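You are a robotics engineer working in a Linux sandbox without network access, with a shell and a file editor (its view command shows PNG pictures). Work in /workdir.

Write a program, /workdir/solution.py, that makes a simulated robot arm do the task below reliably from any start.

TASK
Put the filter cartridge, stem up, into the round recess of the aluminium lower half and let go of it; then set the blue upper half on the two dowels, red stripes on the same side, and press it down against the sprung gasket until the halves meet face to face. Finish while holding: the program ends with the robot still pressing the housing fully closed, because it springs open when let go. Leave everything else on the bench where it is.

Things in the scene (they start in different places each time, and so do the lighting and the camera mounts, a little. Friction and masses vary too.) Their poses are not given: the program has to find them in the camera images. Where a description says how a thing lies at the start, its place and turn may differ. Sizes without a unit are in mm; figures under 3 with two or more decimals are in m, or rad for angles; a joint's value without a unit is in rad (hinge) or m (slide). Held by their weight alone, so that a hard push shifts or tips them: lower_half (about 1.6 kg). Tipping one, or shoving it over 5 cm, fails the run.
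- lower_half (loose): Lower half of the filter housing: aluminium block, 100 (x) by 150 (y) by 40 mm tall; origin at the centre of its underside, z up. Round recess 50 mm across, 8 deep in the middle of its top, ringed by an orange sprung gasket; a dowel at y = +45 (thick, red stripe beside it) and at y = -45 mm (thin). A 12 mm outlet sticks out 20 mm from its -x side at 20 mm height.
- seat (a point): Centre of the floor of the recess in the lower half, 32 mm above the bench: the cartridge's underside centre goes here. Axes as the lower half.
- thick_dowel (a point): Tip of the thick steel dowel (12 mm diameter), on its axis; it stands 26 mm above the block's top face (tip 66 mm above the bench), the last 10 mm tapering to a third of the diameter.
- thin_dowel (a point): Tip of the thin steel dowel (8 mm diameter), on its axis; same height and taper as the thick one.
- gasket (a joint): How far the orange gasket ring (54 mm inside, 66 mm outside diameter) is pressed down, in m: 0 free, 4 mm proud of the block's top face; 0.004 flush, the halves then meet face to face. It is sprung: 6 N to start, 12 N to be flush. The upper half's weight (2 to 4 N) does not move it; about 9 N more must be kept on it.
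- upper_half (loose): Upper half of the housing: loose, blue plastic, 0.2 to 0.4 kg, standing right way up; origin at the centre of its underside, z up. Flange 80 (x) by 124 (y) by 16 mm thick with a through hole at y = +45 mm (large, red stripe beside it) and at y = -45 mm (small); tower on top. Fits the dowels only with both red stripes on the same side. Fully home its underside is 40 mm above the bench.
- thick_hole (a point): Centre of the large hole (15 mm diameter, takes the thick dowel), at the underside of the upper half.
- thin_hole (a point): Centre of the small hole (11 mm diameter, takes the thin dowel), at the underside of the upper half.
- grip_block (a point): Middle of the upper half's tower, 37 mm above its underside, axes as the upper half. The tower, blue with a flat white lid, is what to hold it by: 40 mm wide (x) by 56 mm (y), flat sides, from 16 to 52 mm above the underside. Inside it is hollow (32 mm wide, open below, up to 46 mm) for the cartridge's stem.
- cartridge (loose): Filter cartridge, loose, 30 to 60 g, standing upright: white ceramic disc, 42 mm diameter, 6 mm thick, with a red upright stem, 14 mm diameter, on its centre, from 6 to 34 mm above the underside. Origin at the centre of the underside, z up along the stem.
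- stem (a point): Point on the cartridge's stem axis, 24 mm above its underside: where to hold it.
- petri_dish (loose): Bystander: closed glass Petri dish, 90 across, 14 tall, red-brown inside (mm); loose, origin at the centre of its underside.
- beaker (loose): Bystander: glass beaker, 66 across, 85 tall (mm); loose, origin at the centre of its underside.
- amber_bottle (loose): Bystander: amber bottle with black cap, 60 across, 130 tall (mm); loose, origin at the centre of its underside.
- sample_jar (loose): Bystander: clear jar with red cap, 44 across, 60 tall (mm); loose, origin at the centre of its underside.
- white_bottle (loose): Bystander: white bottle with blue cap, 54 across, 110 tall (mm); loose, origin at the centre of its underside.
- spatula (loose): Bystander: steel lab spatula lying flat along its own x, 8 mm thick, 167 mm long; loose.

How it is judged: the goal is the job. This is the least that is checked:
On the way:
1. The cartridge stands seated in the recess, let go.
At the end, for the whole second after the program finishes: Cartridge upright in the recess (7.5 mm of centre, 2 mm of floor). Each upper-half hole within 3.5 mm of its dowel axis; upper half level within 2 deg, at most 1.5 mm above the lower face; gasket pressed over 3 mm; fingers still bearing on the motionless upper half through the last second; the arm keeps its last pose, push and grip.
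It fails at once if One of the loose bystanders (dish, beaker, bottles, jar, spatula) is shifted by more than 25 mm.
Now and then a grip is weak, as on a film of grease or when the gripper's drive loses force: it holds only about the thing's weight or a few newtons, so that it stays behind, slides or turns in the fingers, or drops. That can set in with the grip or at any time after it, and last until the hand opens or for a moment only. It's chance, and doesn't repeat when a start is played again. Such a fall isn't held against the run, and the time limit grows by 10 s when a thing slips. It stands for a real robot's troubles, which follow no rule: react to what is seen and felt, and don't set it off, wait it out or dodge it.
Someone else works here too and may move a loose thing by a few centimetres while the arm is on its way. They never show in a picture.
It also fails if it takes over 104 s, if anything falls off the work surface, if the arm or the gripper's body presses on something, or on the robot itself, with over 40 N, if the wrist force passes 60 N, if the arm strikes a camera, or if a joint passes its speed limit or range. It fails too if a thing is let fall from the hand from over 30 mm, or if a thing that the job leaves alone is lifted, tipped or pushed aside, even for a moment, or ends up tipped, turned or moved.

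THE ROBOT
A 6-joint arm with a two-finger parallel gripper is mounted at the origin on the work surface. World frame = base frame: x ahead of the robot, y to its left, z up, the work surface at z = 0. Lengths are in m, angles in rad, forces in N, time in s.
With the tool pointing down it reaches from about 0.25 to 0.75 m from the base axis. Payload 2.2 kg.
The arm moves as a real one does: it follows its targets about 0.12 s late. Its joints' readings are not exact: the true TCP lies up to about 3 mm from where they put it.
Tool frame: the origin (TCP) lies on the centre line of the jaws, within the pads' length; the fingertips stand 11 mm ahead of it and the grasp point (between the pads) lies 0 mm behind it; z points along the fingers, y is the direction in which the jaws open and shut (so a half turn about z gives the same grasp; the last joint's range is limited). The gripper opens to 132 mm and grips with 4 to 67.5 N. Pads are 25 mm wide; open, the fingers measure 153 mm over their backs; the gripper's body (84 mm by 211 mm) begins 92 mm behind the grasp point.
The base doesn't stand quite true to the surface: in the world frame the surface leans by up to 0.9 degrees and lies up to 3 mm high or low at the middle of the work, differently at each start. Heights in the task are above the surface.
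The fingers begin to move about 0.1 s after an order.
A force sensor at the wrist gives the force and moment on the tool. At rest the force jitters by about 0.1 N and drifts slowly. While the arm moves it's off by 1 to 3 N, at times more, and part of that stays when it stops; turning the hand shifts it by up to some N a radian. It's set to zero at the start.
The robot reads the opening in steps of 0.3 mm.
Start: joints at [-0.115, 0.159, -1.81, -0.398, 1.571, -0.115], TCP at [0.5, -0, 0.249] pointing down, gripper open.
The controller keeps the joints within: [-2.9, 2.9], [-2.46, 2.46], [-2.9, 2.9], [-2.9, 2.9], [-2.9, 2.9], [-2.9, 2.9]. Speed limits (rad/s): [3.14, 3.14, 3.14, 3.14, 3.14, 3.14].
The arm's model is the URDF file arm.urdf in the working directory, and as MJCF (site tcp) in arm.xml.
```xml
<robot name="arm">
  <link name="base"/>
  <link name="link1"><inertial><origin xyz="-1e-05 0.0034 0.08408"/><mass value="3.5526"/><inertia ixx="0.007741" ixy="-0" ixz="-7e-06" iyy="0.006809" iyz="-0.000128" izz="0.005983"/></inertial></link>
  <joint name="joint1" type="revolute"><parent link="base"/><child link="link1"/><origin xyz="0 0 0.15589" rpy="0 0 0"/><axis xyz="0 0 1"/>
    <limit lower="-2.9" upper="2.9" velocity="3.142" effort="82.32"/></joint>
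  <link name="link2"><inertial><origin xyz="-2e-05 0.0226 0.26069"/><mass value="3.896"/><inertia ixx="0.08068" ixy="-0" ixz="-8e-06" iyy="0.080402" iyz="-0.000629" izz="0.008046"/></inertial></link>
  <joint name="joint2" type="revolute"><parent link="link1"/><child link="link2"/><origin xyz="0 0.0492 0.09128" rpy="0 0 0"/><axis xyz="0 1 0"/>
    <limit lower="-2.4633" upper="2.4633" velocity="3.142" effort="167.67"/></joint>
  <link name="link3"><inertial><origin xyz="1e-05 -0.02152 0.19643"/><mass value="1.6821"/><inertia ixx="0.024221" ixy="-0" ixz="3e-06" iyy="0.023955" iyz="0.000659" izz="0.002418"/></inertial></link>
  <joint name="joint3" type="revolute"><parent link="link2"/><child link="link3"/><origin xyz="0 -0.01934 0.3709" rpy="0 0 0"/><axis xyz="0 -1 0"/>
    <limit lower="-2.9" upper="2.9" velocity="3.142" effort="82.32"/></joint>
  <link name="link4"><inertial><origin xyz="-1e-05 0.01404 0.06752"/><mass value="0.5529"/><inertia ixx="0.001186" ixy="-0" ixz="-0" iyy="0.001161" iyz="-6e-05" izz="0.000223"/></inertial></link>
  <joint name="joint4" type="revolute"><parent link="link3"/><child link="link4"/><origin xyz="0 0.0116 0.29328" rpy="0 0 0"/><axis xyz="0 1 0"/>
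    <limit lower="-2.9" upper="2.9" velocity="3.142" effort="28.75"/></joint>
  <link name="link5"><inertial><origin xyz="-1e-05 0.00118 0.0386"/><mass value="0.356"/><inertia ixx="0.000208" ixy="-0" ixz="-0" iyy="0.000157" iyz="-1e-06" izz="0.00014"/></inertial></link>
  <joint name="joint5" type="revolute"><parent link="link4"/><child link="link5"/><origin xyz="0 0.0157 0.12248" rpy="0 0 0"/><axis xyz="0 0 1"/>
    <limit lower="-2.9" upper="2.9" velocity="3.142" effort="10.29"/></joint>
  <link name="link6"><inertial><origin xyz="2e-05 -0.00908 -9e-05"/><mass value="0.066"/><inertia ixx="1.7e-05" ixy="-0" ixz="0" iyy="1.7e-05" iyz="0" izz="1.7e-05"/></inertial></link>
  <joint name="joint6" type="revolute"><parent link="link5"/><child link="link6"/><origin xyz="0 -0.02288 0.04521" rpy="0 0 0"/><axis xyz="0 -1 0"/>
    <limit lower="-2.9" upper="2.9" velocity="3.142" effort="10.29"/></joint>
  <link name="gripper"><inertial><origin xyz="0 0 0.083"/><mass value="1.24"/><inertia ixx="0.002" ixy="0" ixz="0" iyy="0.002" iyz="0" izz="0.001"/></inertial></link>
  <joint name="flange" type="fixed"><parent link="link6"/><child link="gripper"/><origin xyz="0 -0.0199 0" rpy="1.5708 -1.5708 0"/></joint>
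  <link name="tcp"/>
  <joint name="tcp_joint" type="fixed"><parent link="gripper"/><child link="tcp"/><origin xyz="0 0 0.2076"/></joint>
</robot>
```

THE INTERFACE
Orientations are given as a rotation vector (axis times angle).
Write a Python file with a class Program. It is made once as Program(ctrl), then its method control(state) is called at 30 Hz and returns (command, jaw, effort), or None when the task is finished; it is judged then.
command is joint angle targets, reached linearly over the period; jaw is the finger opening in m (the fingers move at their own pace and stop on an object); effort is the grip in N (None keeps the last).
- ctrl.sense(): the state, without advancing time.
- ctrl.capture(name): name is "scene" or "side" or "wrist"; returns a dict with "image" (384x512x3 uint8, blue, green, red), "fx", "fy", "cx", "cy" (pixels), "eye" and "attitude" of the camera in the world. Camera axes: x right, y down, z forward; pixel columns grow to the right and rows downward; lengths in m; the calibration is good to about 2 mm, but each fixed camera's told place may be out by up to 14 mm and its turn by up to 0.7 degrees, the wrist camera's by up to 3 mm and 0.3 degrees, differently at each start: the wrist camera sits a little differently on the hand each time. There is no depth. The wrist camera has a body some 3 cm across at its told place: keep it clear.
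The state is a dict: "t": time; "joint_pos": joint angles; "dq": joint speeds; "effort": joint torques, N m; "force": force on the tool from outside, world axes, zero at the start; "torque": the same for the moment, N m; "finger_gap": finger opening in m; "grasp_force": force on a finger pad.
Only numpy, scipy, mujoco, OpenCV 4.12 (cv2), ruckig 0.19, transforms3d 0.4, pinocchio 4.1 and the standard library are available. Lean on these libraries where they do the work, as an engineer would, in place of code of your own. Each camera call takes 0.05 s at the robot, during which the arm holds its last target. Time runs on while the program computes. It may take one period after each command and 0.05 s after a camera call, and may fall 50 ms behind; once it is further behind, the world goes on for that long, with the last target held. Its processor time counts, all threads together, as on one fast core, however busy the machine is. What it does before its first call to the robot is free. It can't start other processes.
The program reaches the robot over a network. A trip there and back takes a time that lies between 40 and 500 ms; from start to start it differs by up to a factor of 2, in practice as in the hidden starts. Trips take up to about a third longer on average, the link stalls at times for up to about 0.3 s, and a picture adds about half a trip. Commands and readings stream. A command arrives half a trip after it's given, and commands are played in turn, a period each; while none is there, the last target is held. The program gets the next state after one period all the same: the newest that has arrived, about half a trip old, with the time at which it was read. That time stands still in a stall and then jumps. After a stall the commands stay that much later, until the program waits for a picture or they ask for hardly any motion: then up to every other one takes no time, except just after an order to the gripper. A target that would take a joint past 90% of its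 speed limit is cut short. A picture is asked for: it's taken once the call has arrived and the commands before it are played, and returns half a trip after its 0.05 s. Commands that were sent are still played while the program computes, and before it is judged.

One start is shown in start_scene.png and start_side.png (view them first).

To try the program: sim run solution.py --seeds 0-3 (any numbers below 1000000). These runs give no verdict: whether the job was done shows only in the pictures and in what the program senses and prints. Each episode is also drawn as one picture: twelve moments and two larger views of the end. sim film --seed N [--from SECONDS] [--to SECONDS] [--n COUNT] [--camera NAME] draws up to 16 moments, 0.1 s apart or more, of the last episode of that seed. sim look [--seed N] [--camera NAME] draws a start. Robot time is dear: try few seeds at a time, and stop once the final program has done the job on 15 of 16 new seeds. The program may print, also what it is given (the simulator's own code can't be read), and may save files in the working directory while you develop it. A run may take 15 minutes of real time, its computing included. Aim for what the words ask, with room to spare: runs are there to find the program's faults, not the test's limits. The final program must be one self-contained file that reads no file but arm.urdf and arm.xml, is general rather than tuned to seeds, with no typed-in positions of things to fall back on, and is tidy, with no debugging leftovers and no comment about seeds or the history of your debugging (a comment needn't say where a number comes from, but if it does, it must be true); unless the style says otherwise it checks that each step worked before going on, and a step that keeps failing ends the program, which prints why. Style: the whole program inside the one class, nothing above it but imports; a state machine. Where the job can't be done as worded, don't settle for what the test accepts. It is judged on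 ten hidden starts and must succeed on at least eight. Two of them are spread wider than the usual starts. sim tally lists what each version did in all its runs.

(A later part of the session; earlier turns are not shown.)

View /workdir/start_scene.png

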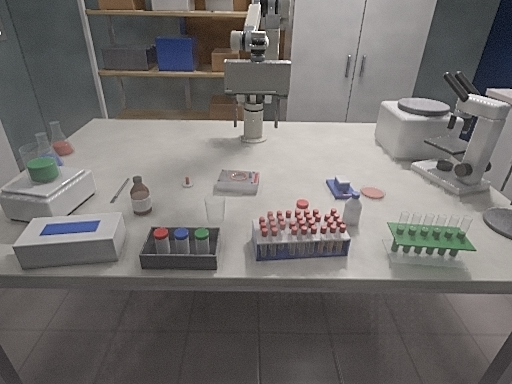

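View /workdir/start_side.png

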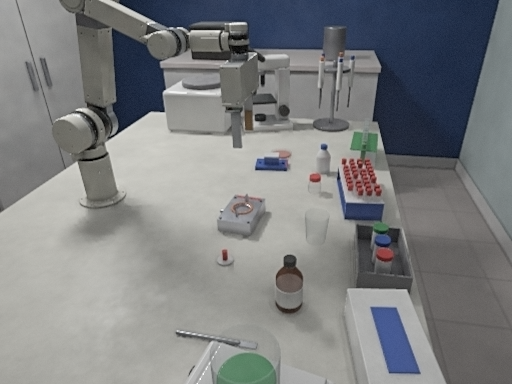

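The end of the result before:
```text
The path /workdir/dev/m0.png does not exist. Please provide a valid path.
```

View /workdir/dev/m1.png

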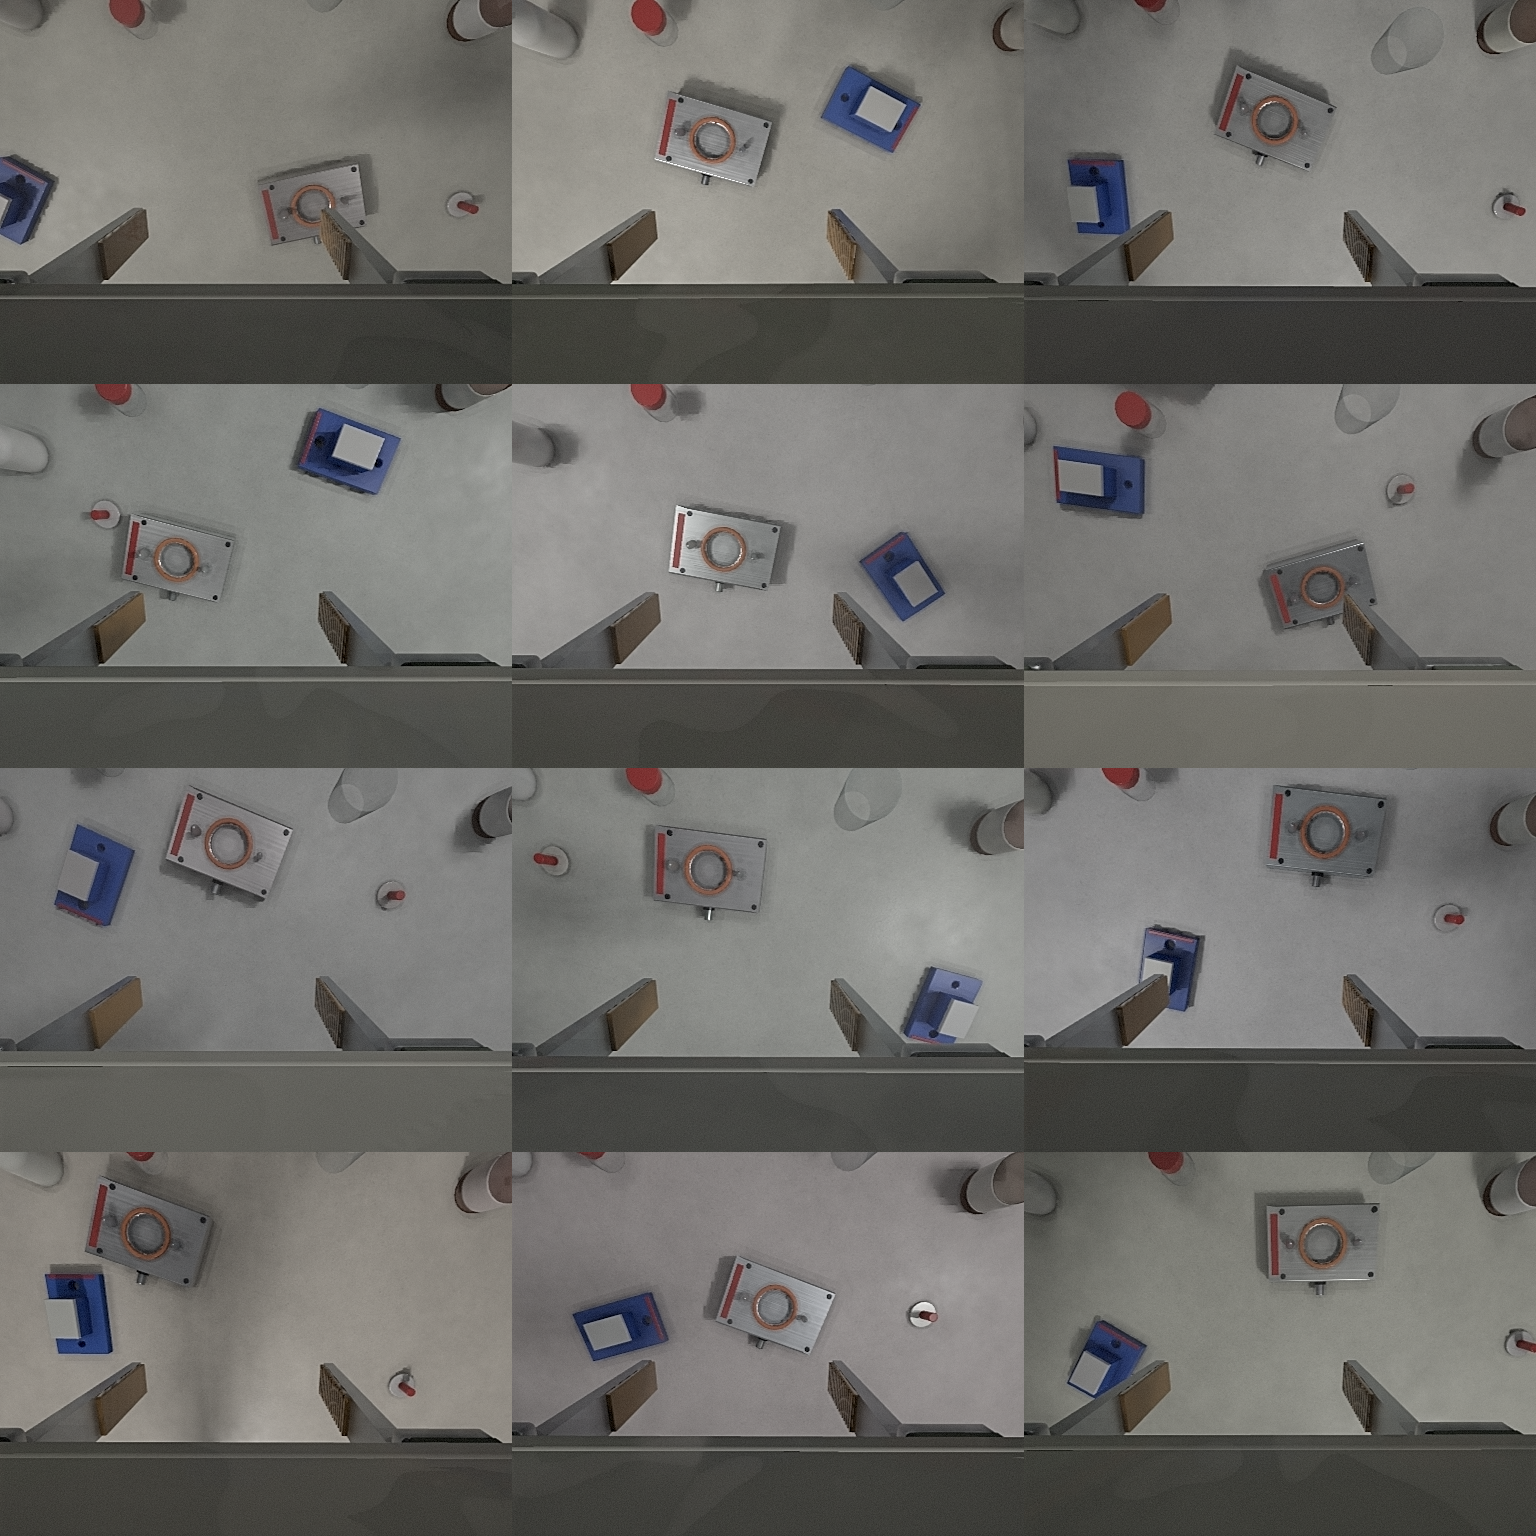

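```bash
cd /workdir; cat > dev/k.py <<E
import mujoco,numpy as np,cv2
from scipy.spatial.transform import Rotation as R
np.set_printoptions(precision=4,suppress=True,linewidth=200)
m=mujoco.MjModel.from_xml_path('arm.xml');d=mujoco.MjData(m)
d.qpos[:]=[-0.1146,0.1595,-1.8106,-0.3971,1.5708,-0.1146];mujoco.mj_forward(m,d)
p=d.site_xpos[0];Rt=d.site_xmat[0].reshape(3,3);print(p,Rt)
Rc=R.from_rotvec([2.0955,-2.0967,-0.2501]).as_matrix();eye=np.array([0.5737,-0.0178,0.4357])
print(Rt.T@(eye-p),Rt.T@Rc)
def bp(u,v,z):
    r=Rc@np.array([(u-255.15)/271.9,(v-189.63)/271.9,1]);return (eye+r*(z-eye[2])/r[2])[:2]
for s in range(1,24):
    im=cv2.imread(f'dev/looks/w{s}.png');h=cv2.cvtColor(cv2.GaussianBlur(im,(0,0),.8),cv2.COLOR_BGR2HSV)
    mask=((h[...,1]>75)&(h[...,2]>40)).astype(np.uint8);mask[283:]=0
    n,l,st,c=cv2.connectedComponentsWithStats(mask)
    o=[]
    for i in range(1,n):
        if st[i,4]>40:
            x=h[l==i].astype(int);x[:,0]=(x[:,0]+30)%180-30
            o.append(f"{bp(*c[i],.03).round(2)}{st[i,4]}:{np.median(x,0).astype(int)}")
    print(s,' '.join(o))
E
python dev/k.py; python -c "
import cv2,numpy as np
a=cv2.imread('dev/looks/w13.png')[50:200,130:430];b=cv2.imread('dev/looks/w18.png')[10:160,140:440]
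cv2.imwrite('dev/z.png',cv2.resize(np.vstack([a,b]),None,fx=4,fy=4,interpolation=cv2.INTER_CUBIC))"
```

View /workdir/dev/z.png

```text
[0.4995 0.     0.2486] [[ 1.     -0.     -0.0022]
 [-0.     -1.      0.0003]
 [-0.0022 -0.0003 -1.    ]]
[ 0.0738  0.0178 -0.1873] [[-0.0006 -0.9726 -0.2325]
 [ 1.     -0.0005 -0.0005]
 [ 0.0004 -0.2325  0.9726]]
1 [ 0.73 -0.33]121:[ 9 78 64] [ 0.58 -0.22]2912:[113 119 103] [ 0.61 -0.02]576:[  9  90 120] [0.59 0.05]372:[  1 112 122] [ 0.55 -0.28]55:[-13  79  83] [0.5  0.35]180:[  1 132 101] [ 0.35 -0.16]184:[15 85 88] [0.36 0.24]132:[15 90 51]
2 [0.72 0.17]723:[ 15 114 102] [0.73 0.06]117:[ 14 129  83] [0.73 0.01]159:[ 14 120 100] [ 0.68 -0.35]1714:[108 177  45] [0.68 0.04]2062:[ 13 133  60] [ 0.68 -0.05]176:[ 13 132  54] [0.67 0.1 ]1329:[113 150 103] [0.64 0.14]58:[ 17  78 115] [0.59 0.07]1172:[ 16  90 104] [0.53 0.26]167:[  3  92 133] [0.5 0.3]284:[ 69  80 121] [0.48 0.11]384:[114 140 109] [ 0.48 -0.2 ]94:[  4  85 179] [ 0.46 -0.07]73:[  0 132 138] [0.46 0.14]99:[ 8 94 74] [ 0.42 -0.16]317:[  0 117 113] [ 0.42 -0.12]148:[  0 119 112] [ 0.43 -0.13]63:[  0 115 104] [ 0.42 -0.11]141:[  0 118 108] [ 0.42 -0.06]138:[  0 121 109] [ 0.42 -0.08]98:[  0 118 111] [ 0.41 -0.29]1420:[ 65  97 130] [ 0.41 -0.05]99:[  0 121 110] [ 0.41 -0.1 ]79:[  0 113 107] [0.41 0.27]517:[113 144 129] [0.4  0.13]160:[  0 128 128] [0.4 0.1]155:[113 120 120] [0.4  0.07]96:[ 65  96 123] [ 0.37 -0.11]568:[114 137  63]
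3 [ 0.65 -0.29]98:[11 83 45] [0.62 0.22]161:[  2 124  95] [0.49 0.02]314:[  1 130 110] [ 0.44 -0.33]2815:[112 153  86] [ 0.46 -0.04]530:[ 10 100 118] [ 0.39 -0.14]752:[16 87 88] [0.37 0.21]856:[16 83 66] [0.39 0.17]69:[16 77 74]
4 [ 0.73 -0.33]121:[ 9 78 64] [ 0.58 -0.22]2912:[113 119 103] [ 0.61 -0.02]576:[  9  90 120] [0.59 0.05]372:[  1 112 122] [ 0.55 -0.28]55:[-13  79  83] [0.5  0.35]180:[  1 132 101] [ 0.35 -0.16]184:[15 85 88] [0.36 0.24]132:[15 90 51]
5 [0.68 0.12]842:[  1 125 114] [ 0.54 -0.28]3072:[113 153  86] [0.55 0.1 ]313:[  0 118 105] [0.53 0.04]586:[ 10 100 111] [0.55 0.29]138:[  1 103  76] [ 0.39 -0.14]587:[15 85 94] [0.37 0.21]585:[15 78 72]
6 [0.7  0.14]905:[  1 104 128] [ 0.69 -0.35]364:[ 9 90 54] [ 0.57 -0.34]3679:[112 147  76] [0.44 0.05]290:[  0 126  99] [ 0.44 -0.02]561:[  9 101 109] [ 0.38 -0.15]1171:[ 16 107  96] [0.39 0.2 ]1408:[16 89 58] [0.41 0.27]143:[  2 133  85]
7 [0.72 0.15]771:[  0 151  92] [0.71 0.05]370:[  0 140  89] [ 0.7  -0.01]804:[  8 107 105] [ 0.49 -0.3 ]3035:[113 127  94] [0.48 0.33]166:[  0 133  86] [0.37 0.22]645:[14 80 78] [ 0.36 -0.16]152:[14 87 58]
8 [0.7  0.21]1057:[  0 148 116] [0.56 0.21]243:[  1 101 115] [0.54 0.15]471:[  9 102 111] [ 0.51 -0.27]144:[  1 129  95] [ 0.41 -0.14]384:[16 81 83] [0.4 0.3]793:[113 140  58] [0.38 0.21]749:[16 81 68] [0.37 0.37]47:[114  80 107]
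9 [0.73 0.14]45:[  1 119  98] [0.62 0.17]481:[  0 134 103] [0.61 0.1 ]781:[ 10 108 102] [0.51 0.34]2248:[113 151  89] [0.41 0.18]351:[15 78 82] [ 0.38 -0.15]399:[15 81 66] [0.36 0.23]460:[16 96 70]
10 [0.69 0.22]1036:[  0 147 117] [0.55 0.29]182:[  1 135  86] [ 0.46 -0.2 ]2710:[112 155  84] [0.45 0.09]287:[  0 125 103] [0.44 0.02]521:[ 11  98 107] [0.38 0.21]1080:[17 82 60] [ 0.38 -0.15]866:[16 95 77]
11 [0.72 0.18]446:[  1 158  86] [0.59 0.19]3187:[113 142  87] [0.42 0.09]520:[ 11  99 109] [0.39 0.19]1884:[16 97 92] [ 0.42 -0.28]120:[  1 110  86]
12 [0.72 0.15]745:[  2 123 110] [ 0.7  -0.28]154:[12 89 48] [0.45 0.35]1909:[114  90  67] [ 0.44 -0.11]784:[ 10  85 109] [ 0.44 -0.04]275:[  2 104 104] [ 0.45 -0.35]147:[  2 113  90] [0.35 0.23]91:[16 85 45] [ 0.34 -0.17]45:[16 80 49]
13 [0.71 0.14]964:[  1 151 127] [ 0.69 -0.33]202:[11 85 54] [ 0.59 -0.16]3183:[112 131 113] [0.57 0.13]371:[  1 130 120] [0.55 0.06]561:[  9 100 132] [ 0.38 -0.14]946:[ 16  89 108] [0.38 0.2 ]1368:[16 81 78]
14 [0.73 0.15]255:[  1 129  78] [0.6  0.05]398:[  0 132  94] [ 0.58 -0.01]690:[  9 104 113] [0.47 0.25]2972:[112 153  88] [ 0.44 -0.38]154:[  1 126  79] [0.38 0.19]1303:[16 81 79] [ 0.33 -0.17]51:[ 16 105  49]
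15 [0.72 0.17]571:[  0 136 113] [ 0.65 -0.14]3531:[113 119 102] [0.56 0.21]140:[  0 122 102] [0.52 0.17]340:[  0 136 100] [0.5 0.1]574:[ 11 100 121] [0.39 0.2 ]1529:[17 91 87] [ 0.39 -0.16]116:[17 92 55]
16 [0.72 0.14]701:[  0 138 135] [0.53 0.12]232:[  1  95 129] [0.52 0.05]377:[ 10  86 124] [ 0.47 -0.22]2404:[113 119  89] [0.35 0.23]145:[15 89 46]
17 [0.7  0.18]1007:[  1 136 114] [0.61 0.23]3479:[113 123  86] [ 0.6 -0.2]84:[  1  99 106] [ 0.46 -0.08]492:[  9  91 102] [ 0.44 -0.02]322:[  1 115 101] [0.38 0.2 ]1724:[ 16 103  88] [ 0.4  -0.15]111:[15 79 75]
18 [0.66 0.08]393:[  0 109 102] [0.64 0.02]562:[  7  91 108] [0.6  0.21]3531:[113 133  95] [ 0.57 -0.22]111:[ 0 98 94] [0.38 0.21]1666:[16 92 94]
19 [0.72 0.15]756:[  0 151 123] [0.61 0.13]443:[  0 131 111] [0.61 0.07]671:[  8  98 123] [0.62 0.3 ]210:[  1 139  92] [ 0.39 -0.28]1823:[114  97  87] [ 0.43 -0.31]58:[114  91  85] [0.38 0.19]567:[17 79 92] [0.37 0.23]233:[17 79 70]
20 [0.72 0.19]571:[  0 150 116] [ 0.66 -0.01]478:[  0 137 107] [ 0.65 -0.08]749:[  8 106 105] [ 0.65 -0.31]49:[ 9 79 44] [ 0.54 -0.28]147:[  0 129  94] [0.46 0.14]1654:[113 116  66] [0.36 0.24]186:[15 90 54]
21 [0.73 0.13]181:[  1 140  87] [0.65 0.2 ]477:[  0 136  94] [0.63 0.14]826:[  9 110  97] [0.52 0.24]3382:[112 163  94] [0.38 0.2 ]1646:[16 81 81] [ 0.37 -0.15]833:[16 88 67] [ 0.4  -0.26]123:[  1 126  94]
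22 [0.73 0.21]118:[  0 125  90] [0.55 0.03]311:[  0 112 102] [ 0.53 -0.03]427:[  8  93 117] [0.5 0.2]2690:[113 141  77] [ 0.52 -0.25]66:[  1 115  71] [0.38 0.21]961:[14 85 74] [ 0.39 -0.15]150:[14 89 59]
23 [0.72 0.13]572:[  1 140  82] [ 0.62 -0.01]389:[  1 122  99] [ 0.62 -0.08]667:[ 11  99 112] [0.45 0.24]2070:[112 147  88] [ 0.47 -0.4 ]145:[  2 128  78] [0.38 0.2 ]1591:[17 87 80]
```

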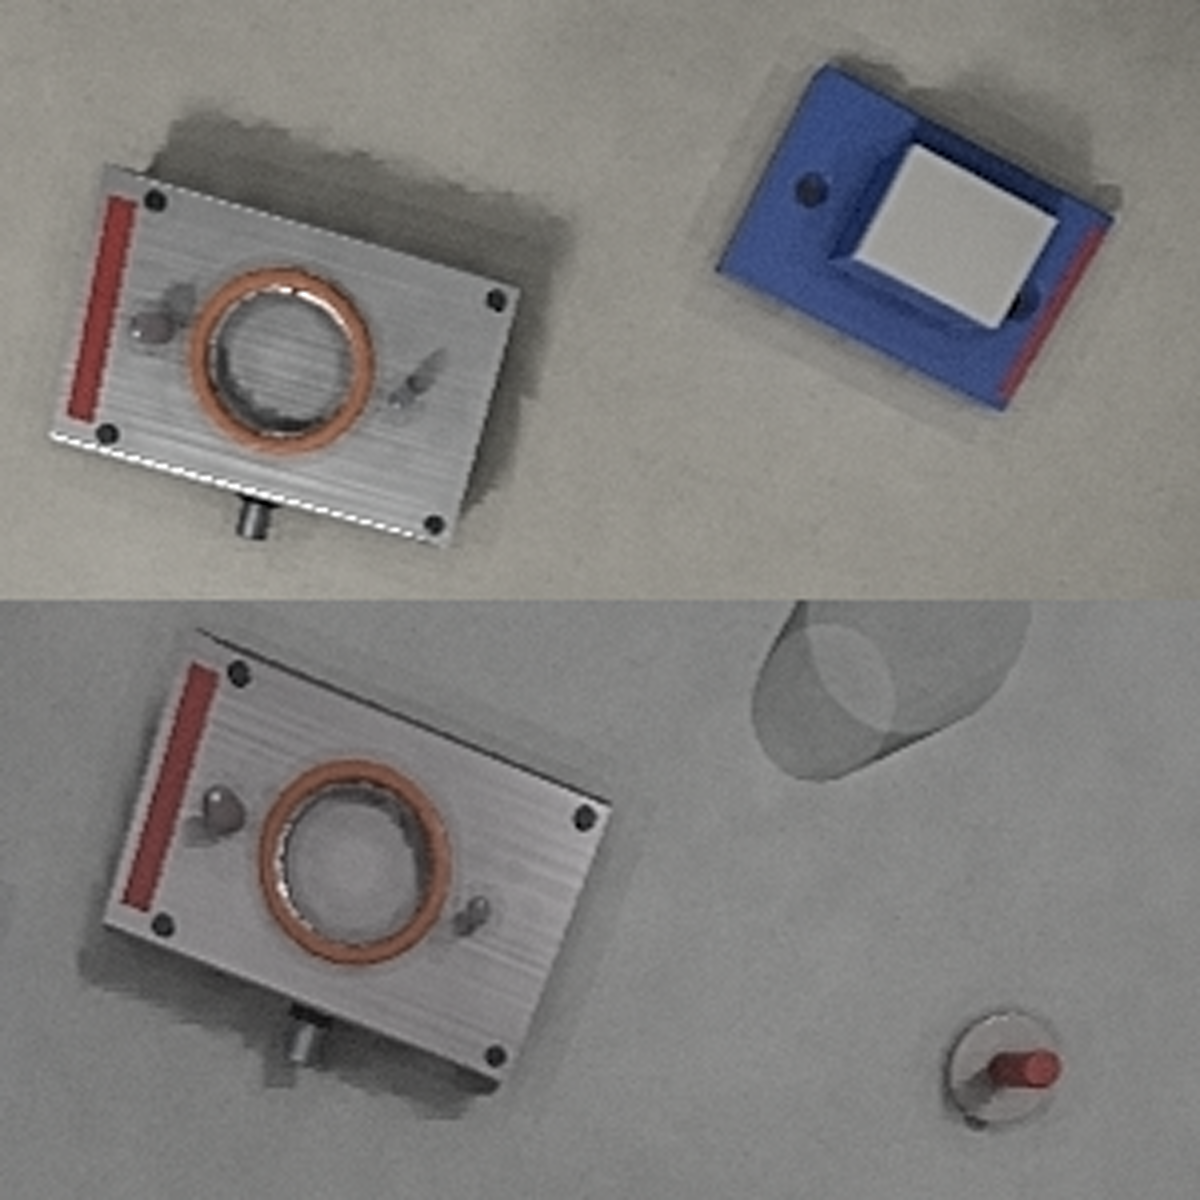

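```bash
cd /workdir; mkdir -p dev/data; cat > dev/probe2.py <<'E'
import numpy as np, cv2, mujoco, pickle, ruckig, time
from scipy.spatial.transform import Rotation as Rot
class Program:
    def __init__(s,c):
        s.m=mujoco.MjModel.from_xml_path('arm.xml'); s.d=mujoco.MjData(s.m)
        s.c=c; s.now=c.sense(); s.q=np.array(s.now['joint_pos']); p,R=s.fk(s.q)
        s.pose=np.r_[p,0.]; s.jaw=.05; s.g=s.run(); s.log=[]
    def fk(s,q):
        s.d.qpos[:]=q; mujoco.mj_kinematics(s.m,s.d); mujoco.mj_comPos(s.m,s.d)
        return s.d.site_xpos[0].copy(), s.d.site_xmat[0].reshape(3,3).copy()
    def ik(s,pose):
        Rg=Rot.from_euler('xz',[np.pi,pose[3]]).as_matrix(); q=s.q.copy(); J=np.zeros((6,6))
        for i in range(10):
            p,R=s.fk(q); e=np.r_[pose[:3]-p,Rot.from_matrix(Rg@R.T).as_rotvec()]
            if abs(e).max()<1e-6: break
            mujoco.mj_jacSite(s.m,s.d,J[:3],J[3:],0); q+=np.linalg.solve(J,e)
        return q
    def move(s,pose):
        i=ruckig.InputParameter(4); i.current_position=list(s.pose); i.target_position=list(pose)
        i.max_velocity=[.4,.4,.3,1.5]; i.max_acceleration=[1,1,1,4]; i.max_jerk=[6,6,6,25]; i.synchronization=ruckig.Synchronization.Phase
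        t=ruckig.Trajectory(4); ruckig.Ruckig(4).calculate(i,t)
        for k in range(1,int(t.duration*30)+2):
            s.pose=np.array(t.at_time(min(k/30,t.duration))[0]); s.q=s.ik(s.pose); yield
    def snap(s,tag):
        for k in range(9): yield
        v=s.c.capture('wrist'); st=s.c.sense(); v.update(tag=tag,state=st,pose=s.pose.copy()); s.log.append(v)
        print(tag,round(st['t'],2),((s.fk(st['joint_pos'])[0]-s.pose[:3])*1e3).round(2),st['force'].round(2),st['torque'].round(3))
        return v
    def find(s,v,lo,hi,z,amin,amax):
        h=cv2.cvtColor(cv2.GaussianBlur(v['image'],(0,0),.8),cv2.COLOR_BGR2HSV).astype(int)
        mask=((h[...,1]>65)&(h[...,2]>35)).astype(np.uint8);mask[283:]=0; mask[205:,130:310]=0
        n,l,st,c=cv2.connectedComponentsWithStats(mask); out=[]
        for i in range(1,n):
            hue=np.median((h[l==i][:,0]+30)%180-30)
            r=Rot.from_rotvec(v['attitude']).apply([(c[i,0]-v['cx'])/v['fx'],(c[i,1]-v['cy'])/v['fy'],1]);p=v['eye']+r*(z-v['eye'][2])/r[2]
            if lo<=hue<=hi and amin<st[i,4]<amax and p[0]<.69 and np.hypot(*p[:2])<.75: out.append((st[i,4],p))
        return max(out,key=lambda o:o[0])[1]
    def run(s):
        yield from s.snap('start')
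        for n in ('scene','side'):
            v=s.c.capture(n); v['tag']=n; s.log.append(v)
        yield from s.move([.45,0,.37,0]); v=yield from s.snap('survey')
        try:
          for name,p,h in (('cart',s.find(v,-5,4,.02,25,130),.06),('lower',s.find(v,6,12,.044,150,700),.1),('upper',s.find(v,105,120,.02,900,3000),.08)):
            yield from s.move([p[0]-.05,p[1]+.01,.17,0]); yield from s.snap(name)
            yield from s.move([p[0]-.05,p[1]+.01,.1,0]); yield from s.snap(name)
            yield from s.move([p[0],p[1],h,0]); yield from s.snap(name)
            yield from s.move([p[0],p[1],.1,1.57]); yield from s.snap(name)
            if name=='lower':
                yield from s.move([p[0],p[1],.1,-1.57]); yield from s.snap(name)
            yield from s.move([p[0],p[1],.15,0])
        finally:
          pickle.dump(s.log,open(f'dev/data/p_{time.time_ns()}.pkl','wb'))
    def control(s,st):
        s.now=st
        try: next(s.g)
        except StopIteration: return None
        return s.q,s.jaw,20
E
sim run dev/probe2.py --seeds 9-10; cat > dev/show.py <<'E'
import pickle,sys,cv2,numpy as np
L=pickle.load(open(sys.argv[1],'rb'))
if isinstance(L,dict): L=L['views']
idx=[int(a) for a in sys.argv[2:]] or range(len(L))
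ims=[cv2.putText(L[i]['image'].copy(),f"{i} {L[i]['tag']}",(5,375),0,.6,(0,255,255),1) for i in idx]
c=4 if len(ims)>9 else 3
while len(ims)%c: ims.append(ims[0]*0)
cv2.imwrite('dev/z.png',np.vstack([np.hstack(ims[i:i+c]) for i in range(0,len(ims),c)]))
E
ls dev/data; python dev/show.py $(ls dev/data/p_* | head -1)
```

View /workdir/dev/z.png

```text
seed 9: stopped at 2.56 s: the program stopped with an error, or used up its computing time (2.56 s)
  peaks (forces smoothed over 0.04 s; joint_speed as a share of its limit): {'wrist_N': 1.65, 'joint_speed': 0.28}
  printed:
    Traceback (most recent call last):
      File "/workdir/dev/probe2.py", line 56, in control
        try: next(s.g)
             ~~~~^^^^^
      File "/workdir/dev/probe2.py", line 44, in run
        for name,p,h in (('cart',s.find(v,-5,4,.02,25,130),.06),('lower',s.find(v,6,12,.044,150,700),.1),('upper',s.find(v,105,120,.02,900,3000),.08)):
                                                                                                                  ~~~~~~^^^^^^^^^^^^^^^^^^^^^^^^
      File "/workdir/dev/probe2.py", line 37, in find
        return max(out,key=lambda o:o[0])[1]
               ~~~^^^^^^^^^^^^^^^^^^^^^^^
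    ValueError: max() iterable argument is empty
    start 0.5 [-0. -0. -0.] [-0.01 -0.16  0.07] [ 0.004 -0.005 -0.001]
    survey 2.49 [-0.17  0.14 -0.31] [-0.37  0.22 -0.33] [-0.008 -0.004 -0.004]
seed 10: ran (31.22 s)
  peaks (forces smoothed over 0.04 s; joint_speed as a share of its limit): {'wrist_N': 1.93, 'joint_speed': 0.48}
  printed:
    start 0.51 [-0.  0.  0.] [-0.08  0.02 -0.01] [-0.002 -0.002 -0.003]
    survey 2.55 [-0.08  0.13 -0.75] [ 0.14 -0.17  0.27] [ 0.    -0.005  0.002]
    cart 4.28 [ 0.68 -0.35  0.84] [-0.07  0.27  0.12] [-0.     0.005  0.001]
    cart 5.59 [0.16 0.14 0.17] [-0.18  0.13 -0.  ] [ 0.002  0.009 -0.01 ]
    cart 6.84 [-0.54  0.15 -0.11] [-0.3  -0.07  0.06] [ 0.001 -0.003 -0.006]
    cart 9.03 [ 0.09  0.01 -0.2 ] [ 0.29 -0.98  0.09] [ 0.039  0.014 -0.025]
    lower 12.12 [-0.09 -0.11  0.25] [0.01 0.19 0.19] [-0.006 -0.003 -0.005]
    lower 13.43 [ 0.31 -0.1   0.22] [-0.15  0.06 -0.18] [ 0.002 -0.008 -0.006]
    lower 14.68 [-0.23  0.13 -0.08] [-0.33  0.31 -0.15] [-0.    -0.004 -0.019]
    lower 16.88 [ 0.02 -0.    0.11] [ 0.3  -0.71 -0.02] [ 0.028  0.022 -0.011]
    lower 20.09 [-0.13 -0.01 -0.42] [ 0.29  0.43 -0.22] [-0.017  0.017 -0.018]
    upper 23.41 [-0.12 -0.08  0.12] [-0.23 -0.17 -0.02] [-0.004 -0.006 -0.002]
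    upper 24.73 [ 0.22 -0.21  0.22] [-0.09 -0.06  0.25] [-0.002  0.001 -0.004]
    upper 25.98 [-0.23 -0.12 -0.13] [-0.2  -0.1  -0.13] [ 0.007 -0.007 -0.013]
    upper 28.16 [-0.16  0.1  -0.53] [ 0.38 -0.86  0.32] [ 0.035  0.022 -0.004]
seed 9 drawn, picture: /workdir/pics/film_4_9.png
seed 10 drawn, picture: /workdir/pics/film_4_10.png
2 run
p_1799215262937780167.pkl
p_1799215276830882579.pkl
```

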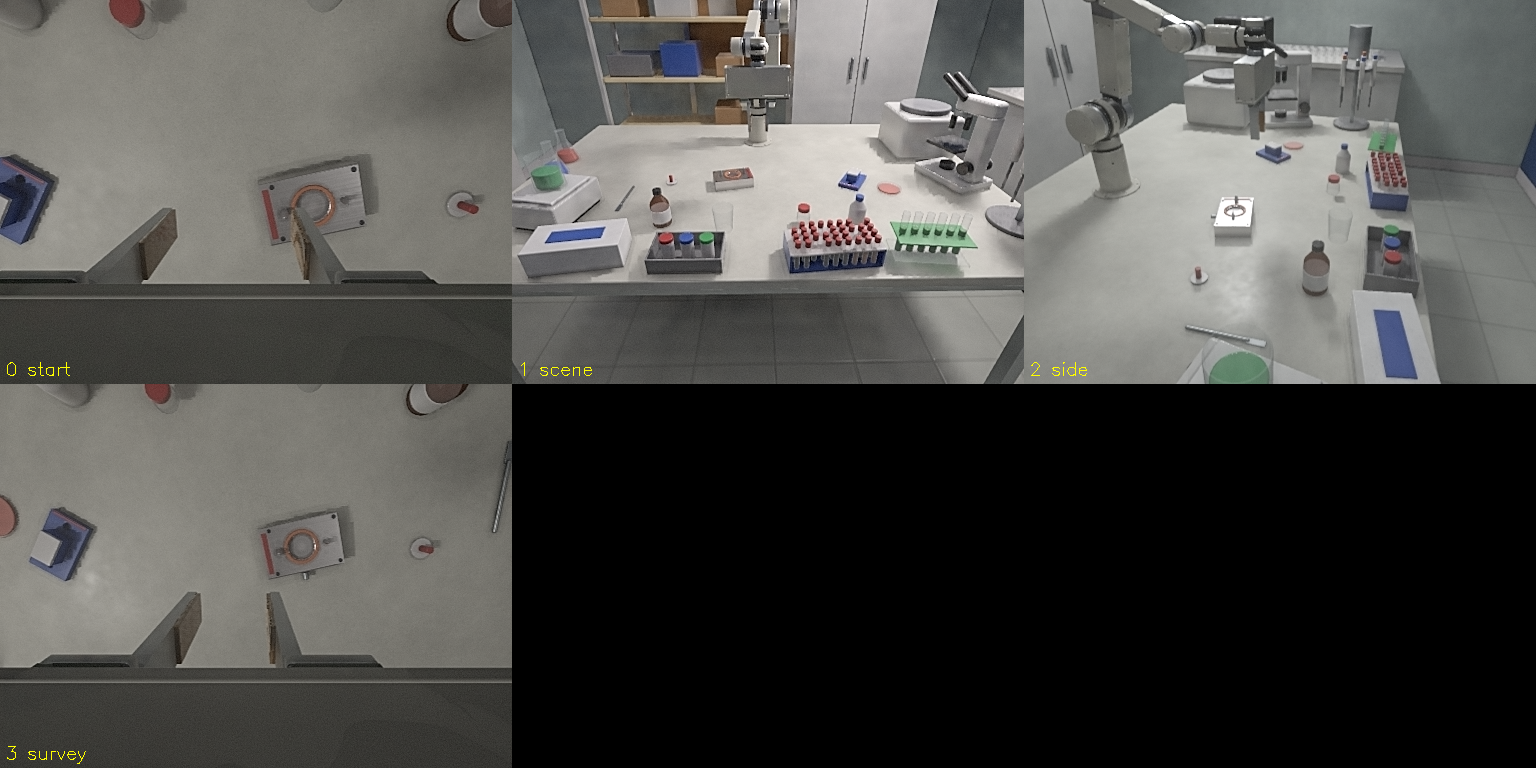

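```bash
cd /workdir; python dev/show.py $(ls dev/data/p_* | tail -1) 4 5 6 7 8 9 10 12 13 14 15 16
```

View /workdir/dev/z.png

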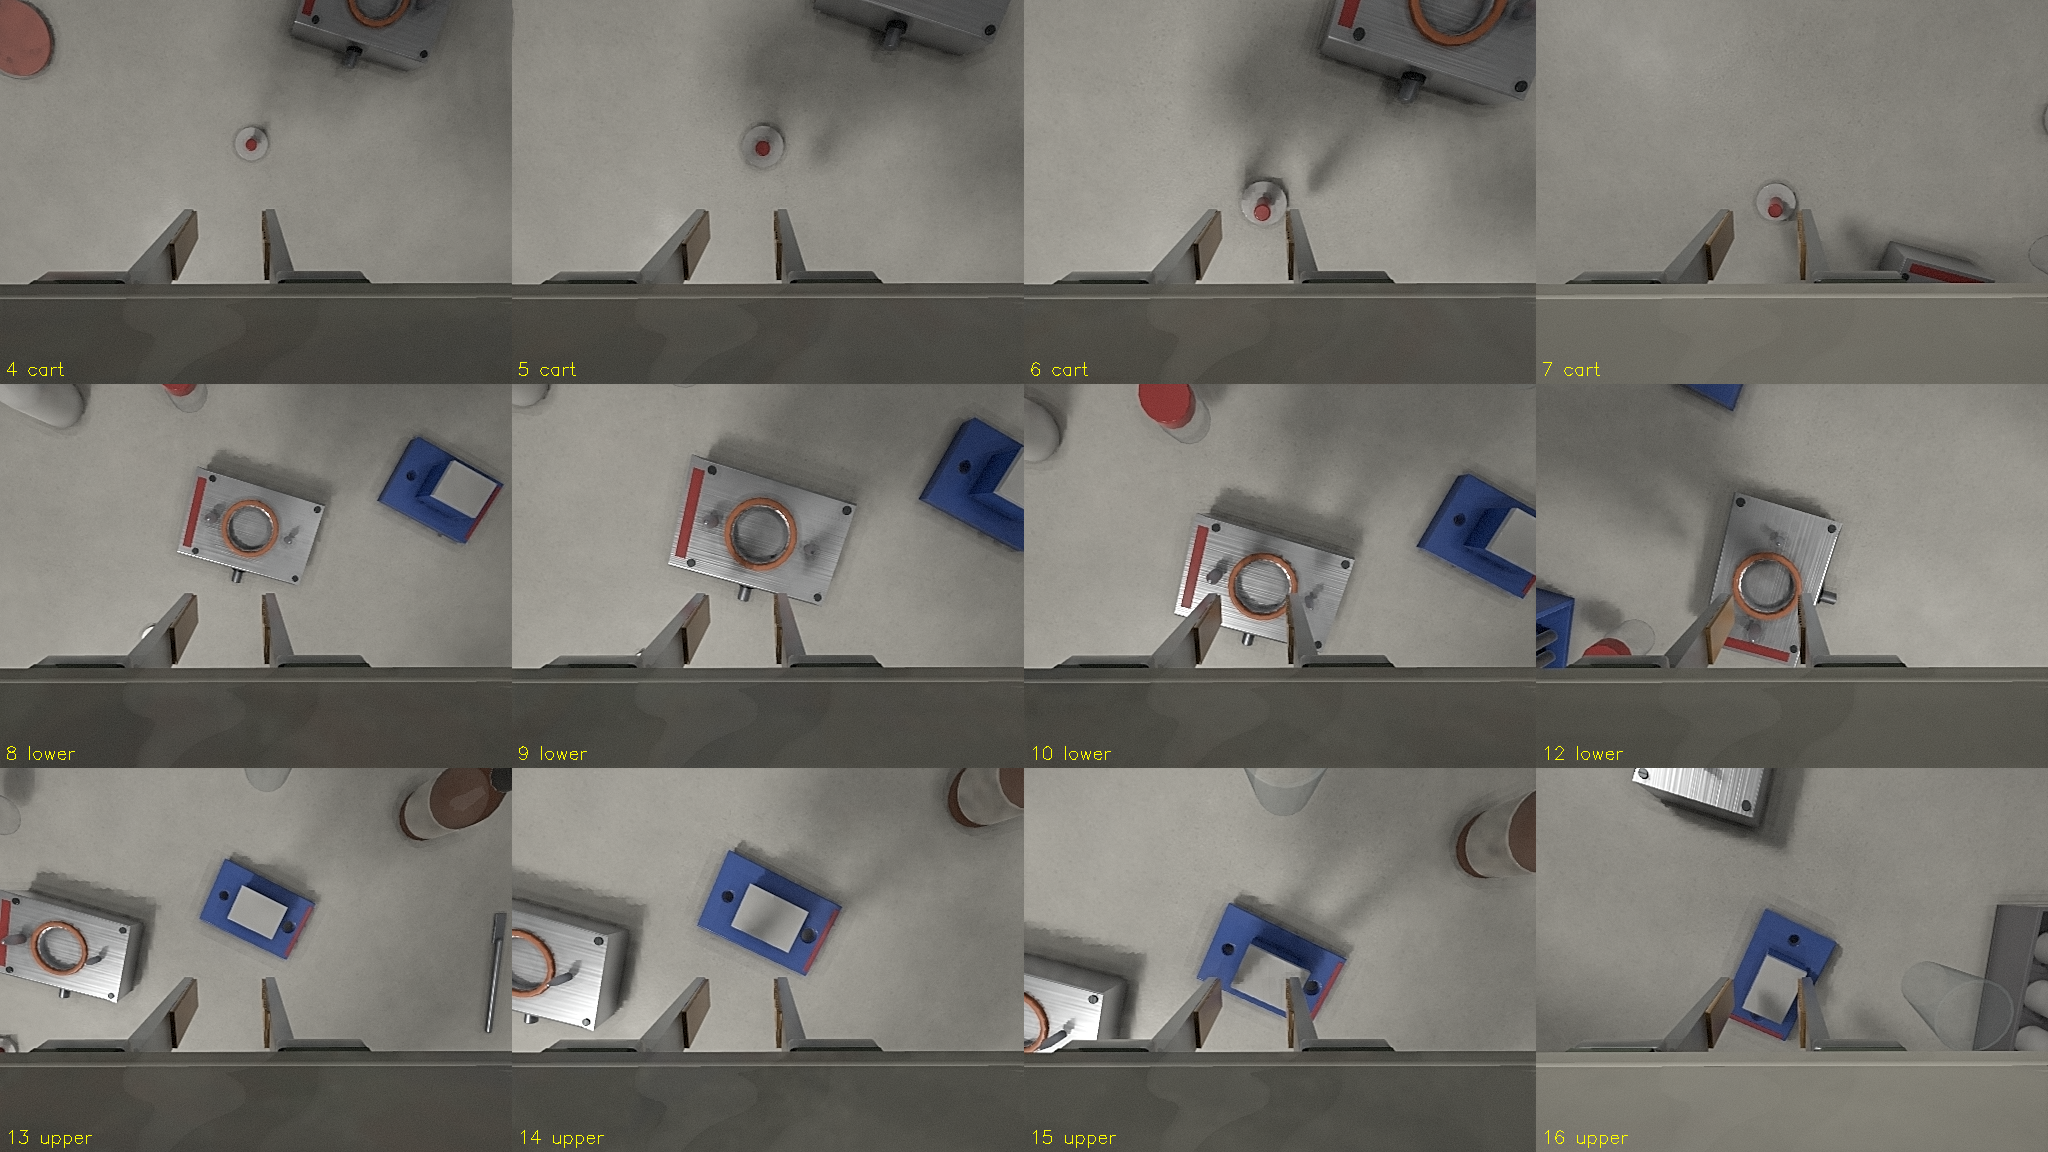

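```bash
cd /workdir; cat > dev/rect.py <<'E'
import pickle,glob,cv2,numpy as np
from scipy.spatial.transform import Rotation as Rot
np.set_printoptions(precision=2,suppress=True,linewidth=200)
L=pickle.load(open(sorted(glob.glob('dev/data/p_*'))[1],'rb'))
def bp(v,uv,z):
    uv=np.atleast_2d(uv);r=Rot.from_rotvec(v['attitude']).apply(np.c_[(uv[:,0]-v['cx'])/v['fx'],(uv[:,1]-v['cy'])/v['fy'],np.ones(len(uv))]);return v['eye']+r*((z-v['eye'][2])/r[:,2:])
def rect(v,c,yaw,z,half=.09,res=.0002):
    g=np.arange(-half,half,res);X,Y=np.meshgrid(g,-g);P=Rot.from_euler('z',yaw).apply(np.c_[X.ravel(),Y.ravel(),0*X.ravel()])+[c[0],c[1],z]
    q=Rot.from_rotvec(v['attitude']).inv().apply(P-v['eye']);u=(q[:,0]/q[:,2]*v['fx']+v['cx']).reshape(X.shape).astype('f');w=(q[:,1]/q[:,2]*v['fy']+v['cy']).reshape(X.shape).astype('f')
    return cv2.remap(v['image'],u,w,cv2.INTER_CUBIC)
out=[]
for i in (0,3,8,9,10,11,12,13,14):
    v=L[i];h=cv2.cvtColor(cv2.GaussianBlur(v['image'],(0,0),.6),cv2.COLOR_BGR2HSV);m=(h[...,1]>65).astype('u1');m[283:]=0
    cs,_=cv2.findContours(m,cv2.RETR_EXTERNAL,cv2.CHAIN_APPROX_NONE)
    for c in cs:
        if cv2.contourArea(c)>200:
            P=bp(v,c[:,0].astype(float),.042 if i<13 else .016)[:,:2]*1e3;r=cv2.minAreaRect(P.astype('f'));print(i,np.r_[r[0],r[1],r[2]])
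            if i==9 and abs(r[1][0]-66)<5 and abs(r[1][1]-66)<5: cen=np.array(r[0])/1e3
            if i==9 and min(r[1])<14 and max(r[1])>70: ya=np.radians(r[2]-90)
            if i==14 and abs(max(r[1])-124)<6: up=r
cv2.imwrite('dev/z.png',np.hstack([rect(L[9],cen,ya,.04),rect(L[14],np.array(up[0])/1e3,np.radians(up[2]+90),.016)]))
E
python dev/rect.py
```

View /workdir/dev/z.png

```text
0 [384.76 152.02  33.61 113.43  64.55]
0 [387.73 -80.17 116.23  22.6   13.1 ]
0 [550.95  61.25  65.87  64.7   89.96]
0 [569.35 124.16  10.22  78.79  73.87]
0 [ 591.94 -161.05  116.54   75.51   64.07]
0 [ 687.52 -324.24   50.57   22.28   23.56]
0 [707.36 136.32  43.94  40.38  89.95]
3 [279.02 -39.12 146.79  13.06   2.77]
3 [515.87 427.65  50.7   77.23  77.54]
3 [550.71  61.43  65.66  64.38  89.99]
3 [568.69 124.69  10.76  78.21  73.96]
3 [ 588.56 -163.04  117.25   77.93   64.36]
3 [ 703.99 -392.38   72.84   40.33   89.98]
3 [705.73 136.42  42.21  37.31  89.98]
3 [713.35 323.89  36.24  22.22  89.98]
8 [421.25  41.2   83.48   7.98   2.82]
8 [551.08  61.32  65.58  64.79  89.93]
8 [569.97 124.12  10.19  79.07  73.81]
8 [ 592.02 -151.23  117.92   75.24   64.47]
8 [692.81 133.17  33.8   10.93  89.92]
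9 [458.92  44.34  70.9    6.2    2.9 ]
9 [552.09  61.27  64.97  65.13  89.95]
9 [570.15 123.96  10.17  78.88  73.83]
9 [ 593.11 -142.69  111.15   74.04   64.47]
10 [508.15 120.42  19.92  69.46  65.38]
10 [529.72  61.93  64.82 111.1   87.06]
10 [570.87 123.83   9.55  78.35  73.61]
10 [ 598.38 -147.27  117.6    71.93   64.64]
10 [703.96 135.99  44.66  31.84  89.98]
11 [494.33  21.11  72.93  22.09  62.63]
11 [550.04  38.12 105.    65.08  89.08]
11 [568.8  120.93  10.13  79.12  74.09]
11 [710.8  128.3   41.84  48.41  76.85]
11 [406.71 187.14  13.09  29.07  77.83]
11 [778.29 146.87 129.51  45.95  73.29]
12 [716.38 122.17  47.3   19.58   0.03]
12 [577.6  104.64  82.4   67.99   1.75]
12 [763.53 104.77  82.21  34.53  77.74]
12 [553.88  83.98  66.   114.61   4.94]
12 [593.89 -98.44  44.44  17.82   0.05]
13 [ 449.7  -185.5    90.4     8.64    2.84]
13 [546.11  81.15  73.22  69.19  89.96]
13 [565.3  148.39  11.96  86.86  73.57]
13 [ 593.25 -172.48  122.75   79.99   64.33]
13 [ 718.35 -410.31   82.93   61.31   89.95]
14 [ 484.71 -182.73   72.95    6.89    2.79]
14 [541.35  70.99  43.66  73.92  77.68]
14 [ 593.51 -172.57  122.31   79.67   64.35]
14 [ 706.69 -389.67   36.25   19.99   12.25]
14 [ 694.17 -346.64   52.67   22.47   27.69]
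```

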